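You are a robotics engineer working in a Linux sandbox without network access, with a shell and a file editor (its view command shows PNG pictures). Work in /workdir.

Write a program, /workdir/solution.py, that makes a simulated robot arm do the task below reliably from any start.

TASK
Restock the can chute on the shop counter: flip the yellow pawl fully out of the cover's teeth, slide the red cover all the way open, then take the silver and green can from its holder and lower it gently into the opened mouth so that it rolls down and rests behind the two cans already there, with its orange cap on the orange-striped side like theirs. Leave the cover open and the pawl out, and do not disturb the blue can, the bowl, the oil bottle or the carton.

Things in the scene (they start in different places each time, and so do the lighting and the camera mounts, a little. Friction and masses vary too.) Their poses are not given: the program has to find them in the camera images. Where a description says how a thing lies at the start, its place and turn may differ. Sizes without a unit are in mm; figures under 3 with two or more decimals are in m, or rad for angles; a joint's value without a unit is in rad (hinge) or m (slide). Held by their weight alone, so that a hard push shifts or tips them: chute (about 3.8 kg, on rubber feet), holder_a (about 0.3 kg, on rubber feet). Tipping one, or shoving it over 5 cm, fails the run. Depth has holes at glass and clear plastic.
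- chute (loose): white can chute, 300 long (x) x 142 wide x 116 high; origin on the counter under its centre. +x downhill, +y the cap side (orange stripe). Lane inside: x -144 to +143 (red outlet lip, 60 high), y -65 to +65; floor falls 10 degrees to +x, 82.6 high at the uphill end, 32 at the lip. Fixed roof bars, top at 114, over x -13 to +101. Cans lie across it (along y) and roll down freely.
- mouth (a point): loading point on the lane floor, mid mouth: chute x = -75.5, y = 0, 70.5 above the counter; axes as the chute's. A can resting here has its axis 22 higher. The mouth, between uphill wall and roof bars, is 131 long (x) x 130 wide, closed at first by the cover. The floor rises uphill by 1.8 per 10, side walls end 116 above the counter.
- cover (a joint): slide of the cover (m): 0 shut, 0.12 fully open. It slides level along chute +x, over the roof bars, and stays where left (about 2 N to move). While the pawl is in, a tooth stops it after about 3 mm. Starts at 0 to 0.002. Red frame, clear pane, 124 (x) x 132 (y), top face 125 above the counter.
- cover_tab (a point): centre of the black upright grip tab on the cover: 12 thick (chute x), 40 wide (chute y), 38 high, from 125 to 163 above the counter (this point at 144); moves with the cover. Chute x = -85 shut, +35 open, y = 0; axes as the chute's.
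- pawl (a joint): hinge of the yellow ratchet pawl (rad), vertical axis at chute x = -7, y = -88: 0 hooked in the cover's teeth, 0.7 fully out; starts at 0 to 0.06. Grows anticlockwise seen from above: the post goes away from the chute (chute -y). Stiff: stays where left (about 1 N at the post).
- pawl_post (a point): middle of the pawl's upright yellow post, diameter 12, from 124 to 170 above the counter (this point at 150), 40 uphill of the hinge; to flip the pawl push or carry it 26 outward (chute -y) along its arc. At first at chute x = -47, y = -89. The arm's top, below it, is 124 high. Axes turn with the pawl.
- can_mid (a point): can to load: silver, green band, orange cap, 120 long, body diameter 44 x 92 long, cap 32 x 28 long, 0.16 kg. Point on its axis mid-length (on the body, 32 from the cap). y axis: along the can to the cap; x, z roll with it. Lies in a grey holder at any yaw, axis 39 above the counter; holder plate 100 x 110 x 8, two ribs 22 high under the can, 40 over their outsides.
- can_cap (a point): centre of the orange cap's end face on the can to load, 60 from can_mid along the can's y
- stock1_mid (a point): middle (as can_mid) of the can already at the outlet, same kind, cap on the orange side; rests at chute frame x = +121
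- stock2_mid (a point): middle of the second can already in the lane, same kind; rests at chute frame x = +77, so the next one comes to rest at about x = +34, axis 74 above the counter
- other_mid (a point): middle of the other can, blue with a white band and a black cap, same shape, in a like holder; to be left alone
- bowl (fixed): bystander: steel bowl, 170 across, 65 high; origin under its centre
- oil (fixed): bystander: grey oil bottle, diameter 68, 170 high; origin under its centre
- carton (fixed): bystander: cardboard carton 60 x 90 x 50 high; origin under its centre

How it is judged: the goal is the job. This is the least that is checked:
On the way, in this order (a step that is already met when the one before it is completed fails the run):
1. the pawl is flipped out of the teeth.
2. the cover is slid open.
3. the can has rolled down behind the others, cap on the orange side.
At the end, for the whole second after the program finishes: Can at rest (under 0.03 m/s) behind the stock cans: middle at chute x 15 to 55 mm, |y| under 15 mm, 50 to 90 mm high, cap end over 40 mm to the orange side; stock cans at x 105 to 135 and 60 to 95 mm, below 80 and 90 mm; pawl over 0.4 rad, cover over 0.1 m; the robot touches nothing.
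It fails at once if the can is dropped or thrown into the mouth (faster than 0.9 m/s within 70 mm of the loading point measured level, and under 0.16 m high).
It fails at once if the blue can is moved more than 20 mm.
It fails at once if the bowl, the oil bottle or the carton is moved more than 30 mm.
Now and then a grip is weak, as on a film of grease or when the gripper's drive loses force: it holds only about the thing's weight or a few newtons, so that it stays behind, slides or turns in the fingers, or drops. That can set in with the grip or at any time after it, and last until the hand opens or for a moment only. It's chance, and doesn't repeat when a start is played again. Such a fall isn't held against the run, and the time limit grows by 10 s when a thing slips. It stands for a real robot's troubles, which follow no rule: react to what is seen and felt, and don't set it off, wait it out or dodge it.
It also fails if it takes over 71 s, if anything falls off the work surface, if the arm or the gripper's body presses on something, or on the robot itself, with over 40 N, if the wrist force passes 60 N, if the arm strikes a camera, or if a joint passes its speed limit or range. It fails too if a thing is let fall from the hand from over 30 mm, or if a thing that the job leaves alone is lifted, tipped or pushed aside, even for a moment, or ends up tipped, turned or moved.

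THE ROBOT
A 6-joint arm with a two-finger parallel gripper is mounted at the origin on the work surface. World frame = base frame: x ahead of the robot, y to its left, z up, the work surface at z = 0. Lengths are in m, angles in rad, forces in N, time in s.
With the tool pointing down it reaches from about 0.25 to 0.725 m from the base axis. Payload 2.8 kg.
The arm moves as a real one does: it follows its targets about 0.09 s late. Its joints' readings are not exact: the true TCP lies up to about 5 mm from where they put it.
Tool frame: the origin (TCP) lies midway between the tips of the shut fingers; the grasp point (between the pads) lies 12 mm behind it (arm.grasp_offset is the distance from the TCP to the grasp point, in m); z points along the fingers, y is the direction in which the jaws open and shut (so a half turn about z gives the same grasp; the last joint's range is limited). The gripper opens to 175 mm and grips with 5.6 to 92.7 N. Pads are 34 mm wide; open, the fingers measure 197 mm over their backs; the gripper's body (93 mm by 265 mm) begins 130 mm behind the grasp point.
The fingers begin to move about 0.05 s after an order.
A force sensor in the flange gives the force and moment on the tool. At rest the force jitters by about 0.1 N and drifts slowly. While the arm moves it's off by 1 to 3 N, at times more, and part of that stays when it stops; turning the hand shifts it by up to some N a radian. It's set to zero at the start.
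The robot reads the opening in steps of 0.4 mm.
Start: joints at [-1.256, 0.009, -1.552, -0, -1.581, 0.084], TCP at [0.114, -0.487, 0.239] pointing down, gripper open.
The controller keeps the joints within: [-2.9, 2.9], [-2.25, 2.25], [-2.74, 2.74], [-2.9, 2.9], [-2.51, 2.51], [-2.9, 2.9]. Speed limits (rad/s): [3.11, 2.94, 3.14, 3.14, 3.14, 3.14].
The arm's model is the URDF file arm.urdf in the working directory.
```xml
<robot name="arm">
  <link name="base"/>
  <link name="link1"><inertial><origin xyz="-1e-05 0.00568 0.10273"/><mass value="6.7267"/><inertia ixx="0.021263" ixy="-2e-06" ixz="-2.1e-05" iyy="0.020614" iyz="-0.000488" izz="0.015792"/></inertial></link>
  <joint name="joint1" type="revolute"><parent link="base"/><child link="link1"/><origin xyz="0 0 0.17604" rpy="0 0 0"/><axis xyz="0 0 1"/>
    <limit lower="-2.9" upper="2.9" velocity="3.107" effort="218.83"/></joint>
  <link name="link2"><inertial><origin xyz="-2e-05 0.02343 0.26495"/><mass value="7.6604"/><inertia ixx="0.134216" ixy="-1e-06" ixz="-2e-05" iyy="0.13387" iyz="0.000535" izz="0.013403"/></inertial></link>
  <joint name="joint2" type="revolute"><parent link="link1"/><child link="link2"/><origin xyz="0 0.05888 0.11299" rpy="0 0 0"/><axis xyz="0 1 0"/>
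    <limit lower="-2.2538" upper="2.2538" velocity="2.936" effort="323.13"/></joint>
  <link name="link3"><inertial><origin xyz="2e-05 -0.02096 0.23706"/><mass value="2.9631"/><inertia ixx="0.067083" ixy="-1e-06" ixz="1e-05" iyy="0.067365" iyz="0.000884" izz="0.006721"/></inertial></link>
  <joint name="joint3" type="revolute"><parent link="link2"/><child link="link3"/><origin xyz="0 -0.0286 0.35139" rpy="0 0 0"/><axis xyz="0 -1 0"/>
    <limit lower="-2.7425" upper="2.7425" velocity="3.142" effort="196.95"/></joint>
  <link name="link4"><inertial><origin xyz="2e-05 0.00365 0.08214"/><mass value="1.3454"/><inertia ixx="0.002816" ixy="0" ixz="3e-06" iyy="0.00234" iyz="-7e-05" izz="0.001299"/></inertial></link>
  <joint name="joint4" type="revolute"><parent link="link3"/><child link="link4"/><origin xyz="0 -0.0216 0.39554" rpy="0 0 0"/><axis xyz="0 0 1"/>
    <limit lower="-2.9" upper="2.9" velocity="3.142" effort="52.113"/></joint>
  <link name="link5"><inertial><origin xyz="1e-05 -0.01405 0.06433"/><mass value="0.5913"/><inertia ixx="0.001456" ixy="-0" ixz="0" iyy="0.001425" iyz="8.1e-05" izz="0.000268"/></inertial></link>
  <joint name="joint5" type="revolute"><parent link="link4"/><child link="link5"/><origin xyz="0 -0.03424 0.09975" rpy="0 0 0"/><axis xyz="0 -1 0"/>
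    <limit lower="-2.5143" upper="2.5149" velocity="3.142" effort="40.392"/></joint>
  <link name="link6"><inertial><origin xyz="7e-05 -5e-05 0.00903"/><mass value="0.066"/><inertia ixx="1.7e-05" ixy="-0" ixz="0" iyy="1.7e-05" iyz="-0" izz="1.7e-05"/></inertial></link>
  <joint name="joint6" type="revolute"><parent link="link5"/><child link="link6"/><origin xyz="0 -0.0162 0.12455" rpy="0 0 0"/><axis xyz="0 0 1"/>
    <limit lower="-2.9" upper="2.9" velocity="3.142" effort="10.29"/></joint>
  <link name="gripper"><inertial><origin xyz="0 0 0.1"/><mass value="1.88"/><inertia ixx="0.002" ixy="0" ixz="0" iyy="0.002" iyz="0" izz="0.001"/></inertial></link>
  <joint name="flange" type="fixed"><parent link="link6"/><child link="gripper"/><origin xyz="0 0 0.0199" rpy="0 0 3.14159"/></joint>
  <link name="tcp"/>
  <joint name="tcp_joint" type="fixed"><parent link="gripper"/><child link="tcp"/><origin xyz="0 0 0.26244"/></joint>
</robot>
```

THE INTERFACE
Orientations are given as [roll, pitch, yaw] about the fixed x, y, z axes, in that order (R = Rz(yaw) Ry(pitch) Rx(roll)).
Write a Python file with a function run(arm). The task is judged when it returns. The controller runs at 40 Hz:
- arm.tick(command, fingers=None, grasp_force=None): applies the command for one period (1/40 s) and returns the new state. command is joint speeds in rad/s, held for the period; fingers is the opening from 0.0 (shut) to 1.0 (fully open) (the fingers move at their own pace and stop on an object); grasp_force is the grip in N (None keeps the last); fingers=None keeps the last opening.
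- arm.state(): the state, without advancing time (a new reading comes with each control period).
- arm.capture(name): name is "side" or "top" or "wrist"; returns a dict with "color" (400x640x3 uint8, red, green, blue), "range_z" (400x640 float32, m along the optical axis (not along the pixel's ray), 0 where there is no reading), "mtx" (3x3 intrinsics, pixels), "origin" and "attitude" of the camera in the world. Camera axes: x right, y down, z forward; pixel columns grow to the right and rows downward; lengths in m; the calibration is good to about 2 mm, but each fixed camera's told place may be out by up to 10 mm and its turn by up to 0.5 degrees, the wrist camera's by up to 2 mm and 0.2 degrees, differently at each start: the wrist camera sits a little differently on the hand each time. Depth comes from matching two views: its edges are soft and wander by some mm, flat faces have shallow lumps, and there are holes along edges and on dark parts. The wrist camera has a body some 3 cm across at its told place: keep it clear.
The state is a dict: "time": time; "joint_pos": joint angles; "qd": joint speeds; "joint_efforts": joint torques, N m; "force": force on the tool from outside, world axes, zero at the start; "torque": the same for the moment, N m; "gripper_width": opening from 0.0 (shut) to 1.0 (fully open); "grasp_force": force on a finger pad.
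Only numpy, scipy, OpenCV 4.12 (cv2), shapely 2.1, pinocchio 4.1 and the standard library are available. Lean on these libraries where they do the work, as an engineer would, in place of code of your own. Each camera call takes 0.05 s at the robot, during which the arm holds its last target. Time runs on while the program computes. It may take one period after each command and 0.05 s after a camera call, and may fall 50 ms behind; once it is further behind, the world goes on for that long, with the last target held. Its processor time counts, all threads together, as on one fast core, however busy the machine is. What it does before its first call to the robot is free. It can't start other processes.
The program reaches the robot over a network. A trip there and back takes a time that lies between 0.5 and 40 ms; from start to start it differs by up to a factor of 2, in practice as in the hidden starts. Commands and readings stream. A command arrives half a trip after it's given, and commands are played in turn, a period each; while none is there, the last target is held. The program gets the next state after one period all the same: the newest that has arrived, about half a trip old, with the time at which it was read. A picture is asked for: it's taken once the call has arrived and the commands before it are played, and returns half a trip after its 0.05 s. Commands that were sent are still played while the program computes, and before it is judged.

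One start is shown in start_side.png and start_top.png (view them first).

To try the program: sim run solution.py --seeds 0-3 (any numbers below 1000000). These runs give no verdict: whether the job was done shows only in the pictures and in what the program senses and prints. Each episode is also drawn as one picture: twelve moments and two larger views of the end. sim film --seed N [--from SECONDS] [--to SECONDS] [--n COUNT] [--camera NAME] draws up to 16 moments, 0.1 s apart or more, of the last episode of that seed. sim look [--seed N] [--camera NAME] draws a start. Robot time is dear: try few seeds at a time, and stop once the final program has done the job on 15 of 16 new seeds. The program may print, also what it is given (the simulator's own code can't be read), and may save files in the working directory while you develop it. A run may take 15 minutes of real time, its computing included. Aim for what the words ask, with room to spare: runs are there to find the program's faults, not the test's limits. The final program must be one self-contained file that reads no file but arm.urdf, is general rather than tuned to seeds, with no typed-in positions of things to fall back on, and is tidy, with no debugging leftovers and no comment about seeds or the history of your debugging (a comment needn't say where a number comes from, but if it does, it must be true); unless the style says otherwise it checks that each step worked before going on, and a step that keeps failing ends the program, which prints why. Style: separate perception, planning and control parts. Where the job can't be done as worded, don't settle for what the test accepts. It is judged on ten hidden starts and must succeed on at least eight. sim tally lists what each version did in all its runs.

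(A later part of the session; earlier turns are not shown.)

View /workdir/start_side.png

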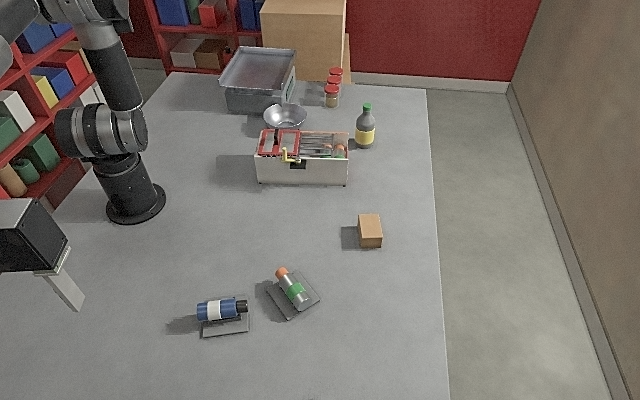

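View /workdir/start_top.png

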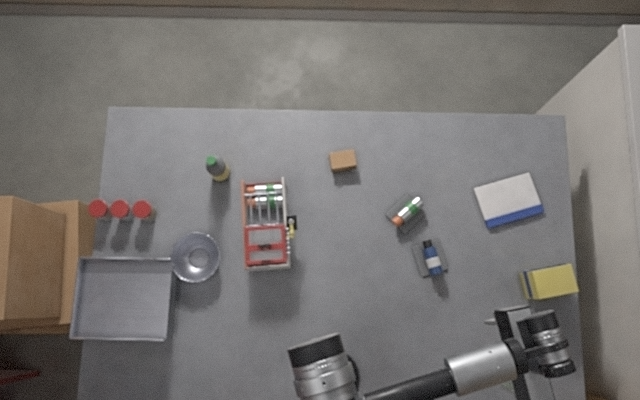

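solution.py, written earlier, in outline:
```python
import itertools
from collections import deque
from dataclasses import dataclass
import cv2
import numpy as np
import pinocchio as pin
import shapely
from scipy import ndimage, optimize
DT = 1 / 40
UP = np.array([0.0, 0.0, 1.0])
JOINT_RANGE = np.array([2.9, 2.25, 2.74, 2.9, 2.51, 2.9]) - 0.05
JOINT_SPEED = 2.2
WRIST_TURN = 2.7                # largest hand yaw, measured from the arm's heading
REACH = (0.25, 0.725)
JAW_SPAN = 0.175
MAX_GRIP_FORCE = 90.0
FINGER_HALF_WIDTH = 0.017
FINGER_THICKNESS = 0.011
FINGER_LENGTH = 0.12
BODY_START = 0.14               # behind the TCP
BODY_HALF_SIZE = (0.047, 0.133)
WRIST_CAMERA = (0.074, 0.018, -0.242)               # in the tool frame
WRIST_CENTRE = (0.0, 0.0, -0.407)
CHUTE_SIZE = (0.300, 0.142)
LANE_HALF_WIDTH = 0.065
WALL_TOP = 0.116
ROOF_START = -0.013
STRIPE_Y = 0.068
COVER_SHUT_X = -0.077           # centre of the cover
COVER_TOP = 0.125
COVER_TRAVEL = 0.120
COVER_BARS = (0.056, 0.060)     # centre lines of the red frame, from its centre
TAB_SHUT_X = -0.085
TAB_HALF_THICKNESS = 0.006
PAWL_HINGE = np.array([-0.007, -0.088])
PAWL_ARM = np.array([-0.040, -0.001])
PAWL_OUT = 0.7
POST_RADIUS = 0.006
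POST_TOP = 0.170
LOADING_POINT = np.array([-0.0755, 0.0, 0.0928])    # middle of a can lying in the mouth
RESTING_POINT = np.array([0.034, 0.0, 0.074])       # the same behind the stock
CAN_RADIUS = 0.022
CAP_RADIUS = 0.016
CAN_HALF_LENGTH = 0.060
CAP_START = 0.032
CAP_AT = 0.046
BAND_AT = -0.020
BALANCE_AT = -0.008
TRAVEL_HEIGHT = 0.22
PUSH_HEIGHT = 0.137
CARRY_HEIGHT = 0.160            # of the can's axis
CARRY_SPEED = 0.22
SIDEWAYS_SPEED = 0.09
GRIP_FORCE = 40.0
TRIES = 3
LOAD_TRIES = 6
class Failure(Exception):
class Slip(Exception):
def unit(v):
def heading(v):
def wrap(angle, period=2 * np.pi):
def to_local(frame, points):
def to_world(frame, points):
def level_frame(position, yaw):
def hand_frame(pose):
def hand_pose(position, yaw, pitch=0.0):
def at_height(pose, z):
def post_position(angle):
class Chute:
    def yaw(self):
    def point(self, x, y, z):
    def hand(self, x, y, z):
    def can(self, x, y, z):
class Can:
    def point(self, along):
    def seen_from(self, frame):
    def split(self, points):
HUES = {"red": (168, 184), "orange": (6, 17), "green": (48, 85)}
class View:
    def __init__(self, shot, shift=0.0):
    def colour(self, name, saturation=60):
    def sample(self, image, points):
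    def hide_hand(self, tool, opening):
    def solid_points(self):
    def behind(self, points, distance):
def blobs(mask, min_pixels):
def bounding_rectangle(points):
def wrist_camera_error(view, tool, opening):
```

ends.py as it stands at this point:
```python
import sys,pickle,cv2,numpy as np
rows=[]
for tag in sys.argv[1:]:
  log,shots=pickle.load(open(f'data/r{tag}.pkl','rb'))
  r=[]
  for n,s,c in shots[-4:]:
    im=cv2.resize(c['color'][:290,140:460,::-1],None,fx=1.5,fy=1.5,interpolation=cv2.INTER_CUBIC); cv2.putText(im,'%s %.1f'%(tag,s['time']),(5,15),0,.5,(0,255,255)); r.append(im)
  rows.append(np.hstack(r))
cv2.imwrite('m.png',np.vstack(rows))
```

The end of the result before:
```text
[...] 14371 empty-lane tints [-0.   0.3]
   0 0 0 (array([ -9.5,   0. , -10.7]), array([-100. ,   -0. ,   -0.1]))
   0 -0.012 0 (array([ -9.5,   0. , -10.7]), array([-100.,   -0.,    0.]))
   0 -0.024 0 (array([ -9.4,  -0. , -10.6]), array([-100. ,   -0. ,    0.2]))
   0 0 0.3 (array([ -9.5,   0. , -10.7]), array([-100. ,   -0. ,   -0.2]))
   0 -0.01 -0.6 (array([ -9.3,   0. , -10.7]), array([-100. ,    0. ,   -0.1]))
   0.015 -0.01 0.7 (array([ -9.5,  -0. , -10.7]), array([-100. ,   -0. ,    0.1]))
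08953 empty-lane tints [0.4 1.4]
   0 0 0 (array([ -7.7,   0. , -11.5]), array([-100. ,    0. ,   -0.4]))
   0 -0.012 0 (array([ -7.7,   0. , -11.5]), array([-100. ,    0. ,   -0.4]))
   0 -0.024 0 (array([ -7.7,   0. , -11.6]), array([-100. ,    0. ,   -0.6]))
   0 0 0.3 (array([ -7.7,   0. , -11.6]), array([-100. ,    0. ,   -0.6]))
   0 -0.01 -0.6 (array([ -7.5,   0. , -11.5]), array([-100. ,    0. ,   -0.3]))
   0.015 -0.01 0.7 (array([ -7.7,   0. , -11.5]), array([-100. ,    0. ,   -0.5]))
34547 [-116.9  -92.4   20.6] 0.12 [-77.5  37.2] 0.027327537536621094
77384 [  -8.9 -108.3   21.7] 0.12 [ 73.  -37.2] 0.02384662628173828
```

```bash
cd /workdir; cat >> harness.py <<'E'
if len(_plan)>2:
    _pc=plan_carry
    def plan_carry(start,goal,axis,obs):
        if 'once' in _J: return _pc(start,goal,axis,obs)
        _J['once']=1; g=goal.copy(); g[3]-=np.sign(g[3])*np.pi/2; g[:3]+=_J['job'].chute.frame.rotation[:,0]*float(_plan[2])
        return _pc(start,g,axis,obs[obs[:,2]<.1])
E
cat solution.py harness.py > dev.py
r(){ echo $2 > inject.txt; sim run dev.py --seeds $1 | grep -v -e _chute -e camera_error -e '^1 run' -e 'pawl at 0.[0-9]* rad, cover at [0-9] mm'; rm inject.txt; }
r 9 "y -0.33"; r 10 "y -0.25 0.06"; r 13 "y -0.06"; r 14 "z 0.06"
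```

```text
seed 9: ran (43.31 s, 0.06 s of it while the program computed)
  peaks (forces smoothed over 0.04 s; joint_speed as a share of its limit): {'wrist_N': 10.37, 'joint_speed': 0.56}
  printed:
             . feel True 6.7 mm t=6.7
             . feel True 4.5 mm t=13.0
     14.5 s  pawl at 0.70 rad, cover at 120 mm
             . measure_can [ 624.1 -314.5   39.3] yaw 173.2 tilt -0.7
             . plan_grasp 0.044 0.074 [-6.8 -0.7]
             . measure_held_can [ -9.8  -0.  -11.1] [-100.     0.    -0.3]
             ! let go at [ -82.6 -329.3   84.8] t=22.2
     22.9 s  the can slipped out of the fingers; trying again
             . measure_can [ 540.5 -146.7   22.5] yaw 101.9 tilt 0.2
             . measure_can [ 539.7 -147.8   22.2] yaw 101.5 tilt -0.2
             . plan_grasp 0.044 0.074 [101.5   0.2]
             . measure_held_can [  8.   0. -11.] [100.  -0.   0.]
             . centre_on_wall [579.1 140.6   1.3] 12.62 slide 120.5
             . measure_held_can [  8.3  -0.  -11. ] [100.   -0.    0.1]
             . feel True 6.0 mm t=37.0
             . stocked_tints [5.1 5.6]
     41.9 s  pawl at 0.70 rad, cover at 121 mm
     41.9 s  done: the can rests behind the others, the cover is open, the pawl is out
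    log 34547
seed 9 drawn, picture: /workdir/pics/film_18_9.png
seed 10: ran (61.34 s, 0.09 s of it while the program computed)
  peaks (forces smoothed over 0.04 s; joint_speed as a share of its limit): {'wrist_N': 14.89, 'joint_speed': 0.65}
  printed:
      2.5 s  pawl at -0.01 rad, cover at 2 mm
             . feel True 6.7 mm t=6.8
             . feel True 5.1 mm t=13.3
     14.8 s  pawl at 0.68 rad, cover at 120 mm
             . measure_can [ 404.1 -280.5   37.5] yaw -136.0 tilt -0.4
             . plan_grasp 0.044 0.074 [44.  -0.4]
             . measure_held_can [ -9.6   0.  -11.1] [-100.     0.    -0.1]
             ! let go at [ -47.5 -247.8  122.7] t=23.4
     24.0 s  the can slipped out of the fingers; trying again
             . measure_can [374.3  96.3  20.1] yaw 170.8 tilt -0.5
             . measure_can [374.1  96.   20.6] yaw 171.0 tilt -0.6
             . plan_grasp 0.12 0.140 [-99.   37.2]
             . feel True 4.5 mm t=40.2
     40.2 s  the can could only be taken by its ends; trying again
             . measure_can [ 406.2 -280.1   37.7] yaw -136.1 tilt -0.2
             . measure_can [ 406.3 -280.1   37.6] yaw -136.0 tilt -0.3
             . plan_grasp 0.044 0.074 [44.  -0.3]
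             . measure_held_can [ -9.6   0.  -11.1] [-100.     0.    -0.2]
             . centre_on_wall [509.6 165.9  -1.1] -10.59 slide 120.5
             . measure_held_can [ -9.7  -0.  -11.1] [-100.    0.   -0.]
             . feel True 5.3 mm t=54.9
             . stocked_tints [5.2 6.6]
     59.9 s  pawl at 0.72 rad, cover at 121 mm
     59.9 s  done: the can rests behind the others, the cover is open, the pawl is out
    WEAK (0.9, 0.0) (20.2, 20.5) (59.0, 0.0) 5
    log 77384
seed 10 drawn, picture: /workdir/pics/film_19_10.png
seed 13: ran (41.18 s, 0.06 s of it while the program computed)
  peaks (forces smoothed over 0.04 s; joint_speed as a share of its limit): {'wrist_N': 12.89, 'joint_speed': 0.55}
  printed:
             . feel True 6.3 mm t=6.7
             . feel True 4.3 mm t=13.0
     14.5 s  pawl at 0.71 rad, cover at 121 mm
             . measure_can [ 555.7 -292.4   39. ] yaw 62.4 tilt -0.1
             . plan_grasp 0.044 0.074 [62.4  0.1]
             . measure_held_can [  7.5   0.  -11.6] [100.   -0.   -0.1]
             ! let go at [-99.4 -59.3 149.6] t=25.3
     25.9 s  the can slipped out of the fingers; trying again
             . stocked_tints [5.4 7.8]
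     39.8 s  pawl at 0.72 rad, cover at 121 mm
     39.8 s  done: the can rests behind the others, the cover is open, the pawl is out
    log 55549
seed 13 drawn, picture: /workdir/pics/film_20_13.png
seed 14: ran (51.13 s, 0.07 s of it while the program computed)
  peaks (forces smoothed over 0.04 s; joint_speed as a share of its limit): {'wrist_N': 10.6, 'joint_speed': 0.55}
  printed:
             . feel True 6.5 mm t=6.6
             . feel True 5.5 mm t=13.0
     14.5 s  pawl at 0.70 rad, cover at 120 mm
             . measure_can [ 481.4 -267.9   39.9] yaw 109.0 tilt -0.1
             . plan_grasp 0.044 0.074 [109.    0.1]
             . measure_held_can [  8.2  -0.  -10.5] [100.    0.    0.5]
             ! let go at [-144.6 -363.6   58.9] t=21.9
     22.5 s  the can slipped out of the fingers; trying again
             . stocked_tints [ 0.4 -0.1]
     37.4 s  the can is not behind the others
             . stocked_tints [ 0.3 -0.1]
     49.7 s  the can is not behind the others
     49.7 s  giving up: the can is lost from sight
    log 11242
seed 14 drawn, picture: /workdir/pics/film_21_14.png
```

```bash
cd /workdir; cat > sh2.py <<'E'
import sys,pickle
from solution import *
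np.set_printoptions(suppress=True,precision=0,linewidth=200)
K=Kinematics();ims=[]
for tag in sys.argv[1:]:
  log,shots=pickle.load(open(f'data/r{tag}.pkl','rb'))
  ch=measure_chute(View(shots[5][2]),find_chute(View(shots[1][2])))
  for n,s,c in shots[8:17]:
    v=View(c)
    if n=='wrist': v.hide_hand(K.forward(s['joint_pos']),s['gripper_width']*.175)
    b=find_bands(v,ch); print(tag,n,round(s['time'],1),[(x*1e3,to_local(ch.frame,x)*1e3) for x in b])
    im=c['color'][...,::-1].copy(); cv2.putText(im,'%s %s %.1f'%(tag,n,s['time']),(5,15),0,.5,(0,255,255))
    for x in b:
      u=v.matrix@to_local(v.camera,x); cv2.circle(im,(int(u[0]/u[2]),int(u[1]/u[2])),14,(255,0,255))
    ims.append(im)
while len(ims)%3: ims.append(ims[0]*0)
cv2.imwrite('m.png',np.vstack([np.hstack(ims[i:i+3]) for i in range(0,len(ims),3)]))
E
python3 sh2.py 11242 55549
```

View /workdir/m.png

View /workdir/pics/film_19_10.png

```text
11242 wrist 22.5 []
11242 wrist 25.5 []
11242 side 25.5 [(array([-736.,  312.,   -6.]), array([-1161.,   529.,    -8.]))]
11242 wrist 29.9 []
11242 side 29.9 [(array([-735.,  309.,   -6.]), array([-1160.,   526.,    -7.]))]
11242 wrist 31.4 []
11242 side 31.4 [(array([-738.,  318.,   -7.]), array([-1161.,   535.,    -8.]))]
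11242 wrist 33.7 []
11242 side 33.7 [(array([-739.,  310.,   -7.]), array([-1164.,   528.,    -9.]))]
55549 wrist 25.9 [(array([459., 185.,  84.]), array([-26., -18.,  83.]))]
55549 wrist 28.0 []
55549 side 28.0 [(array([-735.,  324.,   13.]), array([-1227.,   -19.,    12.]))]
55549 wrist 31.5 []
55549 side 31.5 [(array([-737.,  326.,   13.]), array([-1230.,   -17.,    12.]))]
55549 wrist 33.1 []
55549 side 33.1 [(array([-739.,  324.,   12.]), array([-1231.,   -20.,    12.]))]
55549 wrist 35.4 []
55549 side 35.4 [(array([-740.,  331.,   13.]), array([-1234.,   -13.,    12.]))]
```

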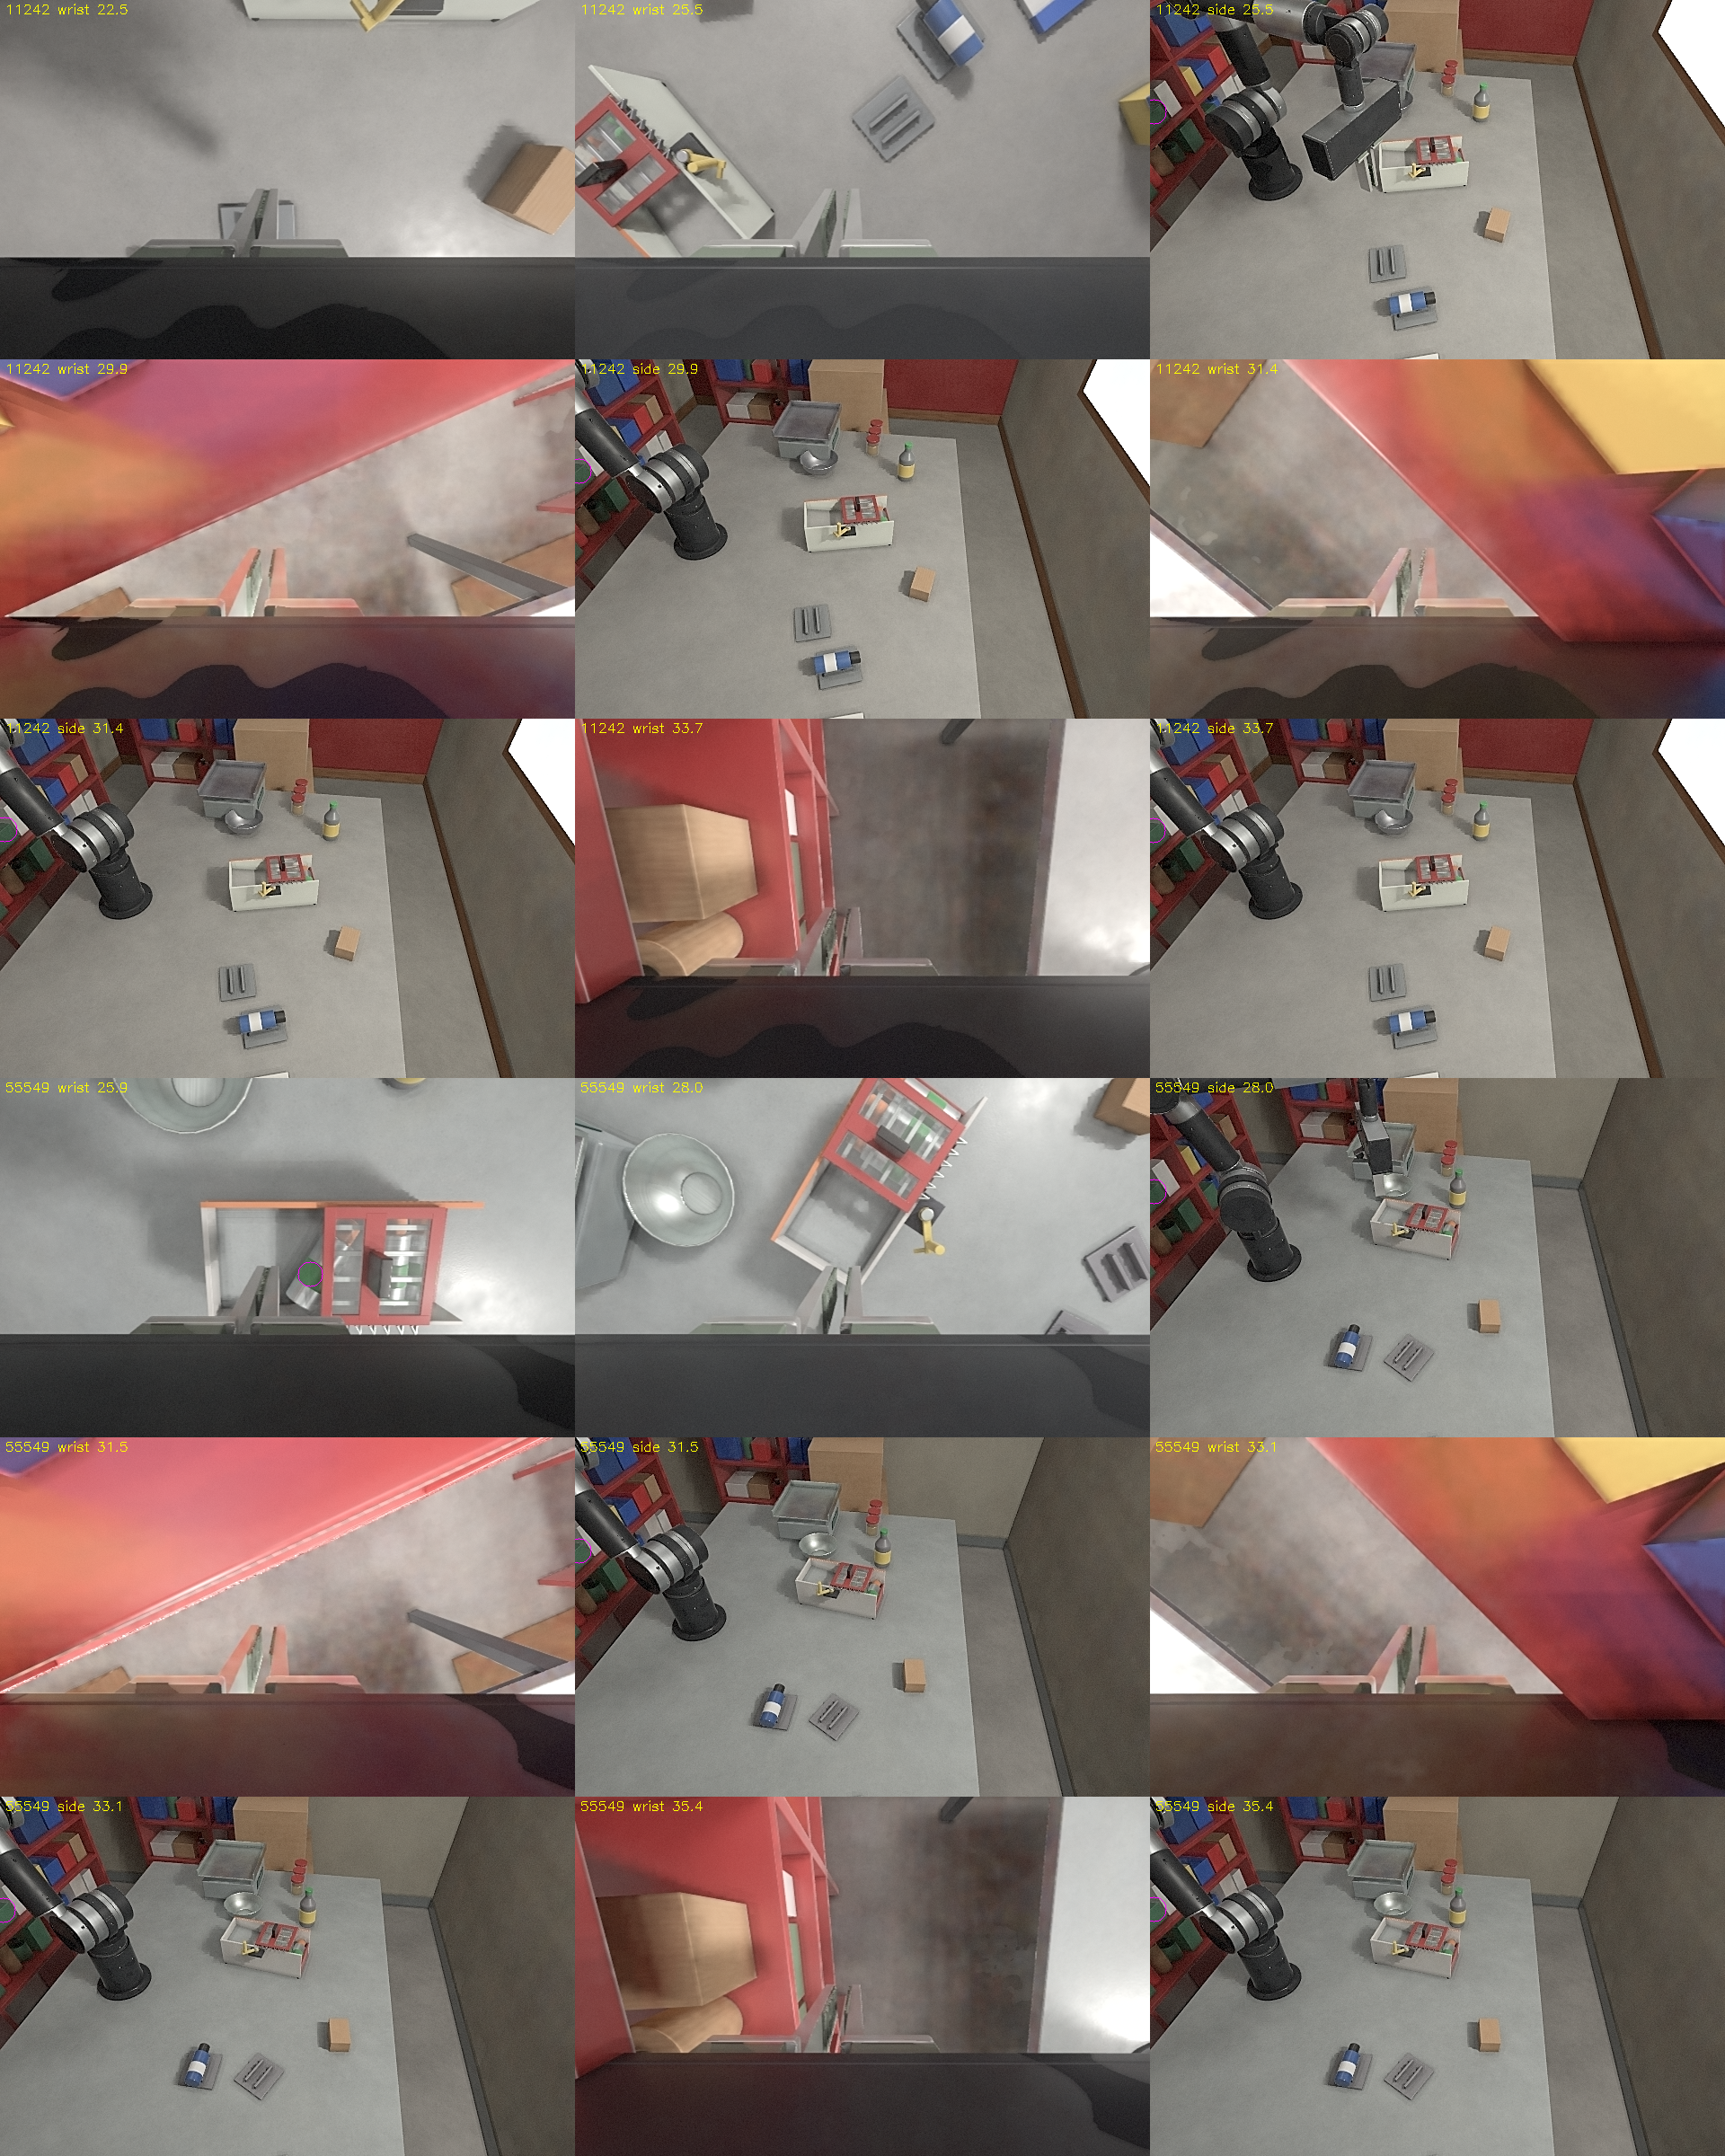

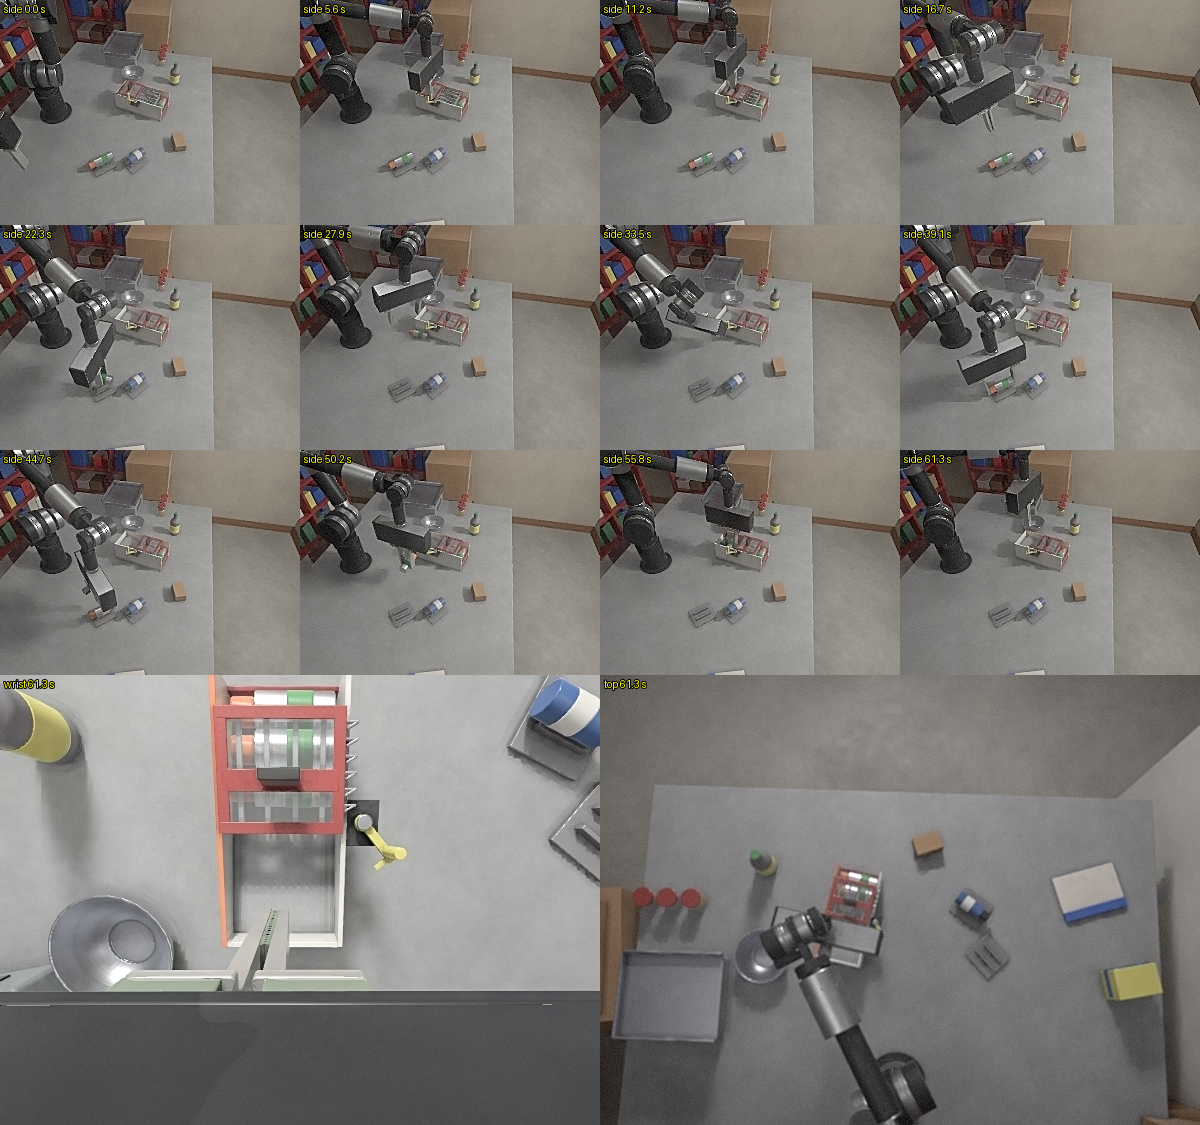

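```bash
cd /workdir; sim film --seed 14 --from 21.8 --to 24 --n 12; cp $(ls -t pics/part*_14.png | head -1) m.png
```

View /workdir/m.png

```text
picture: /workdir/pics/part_1_14.png
```

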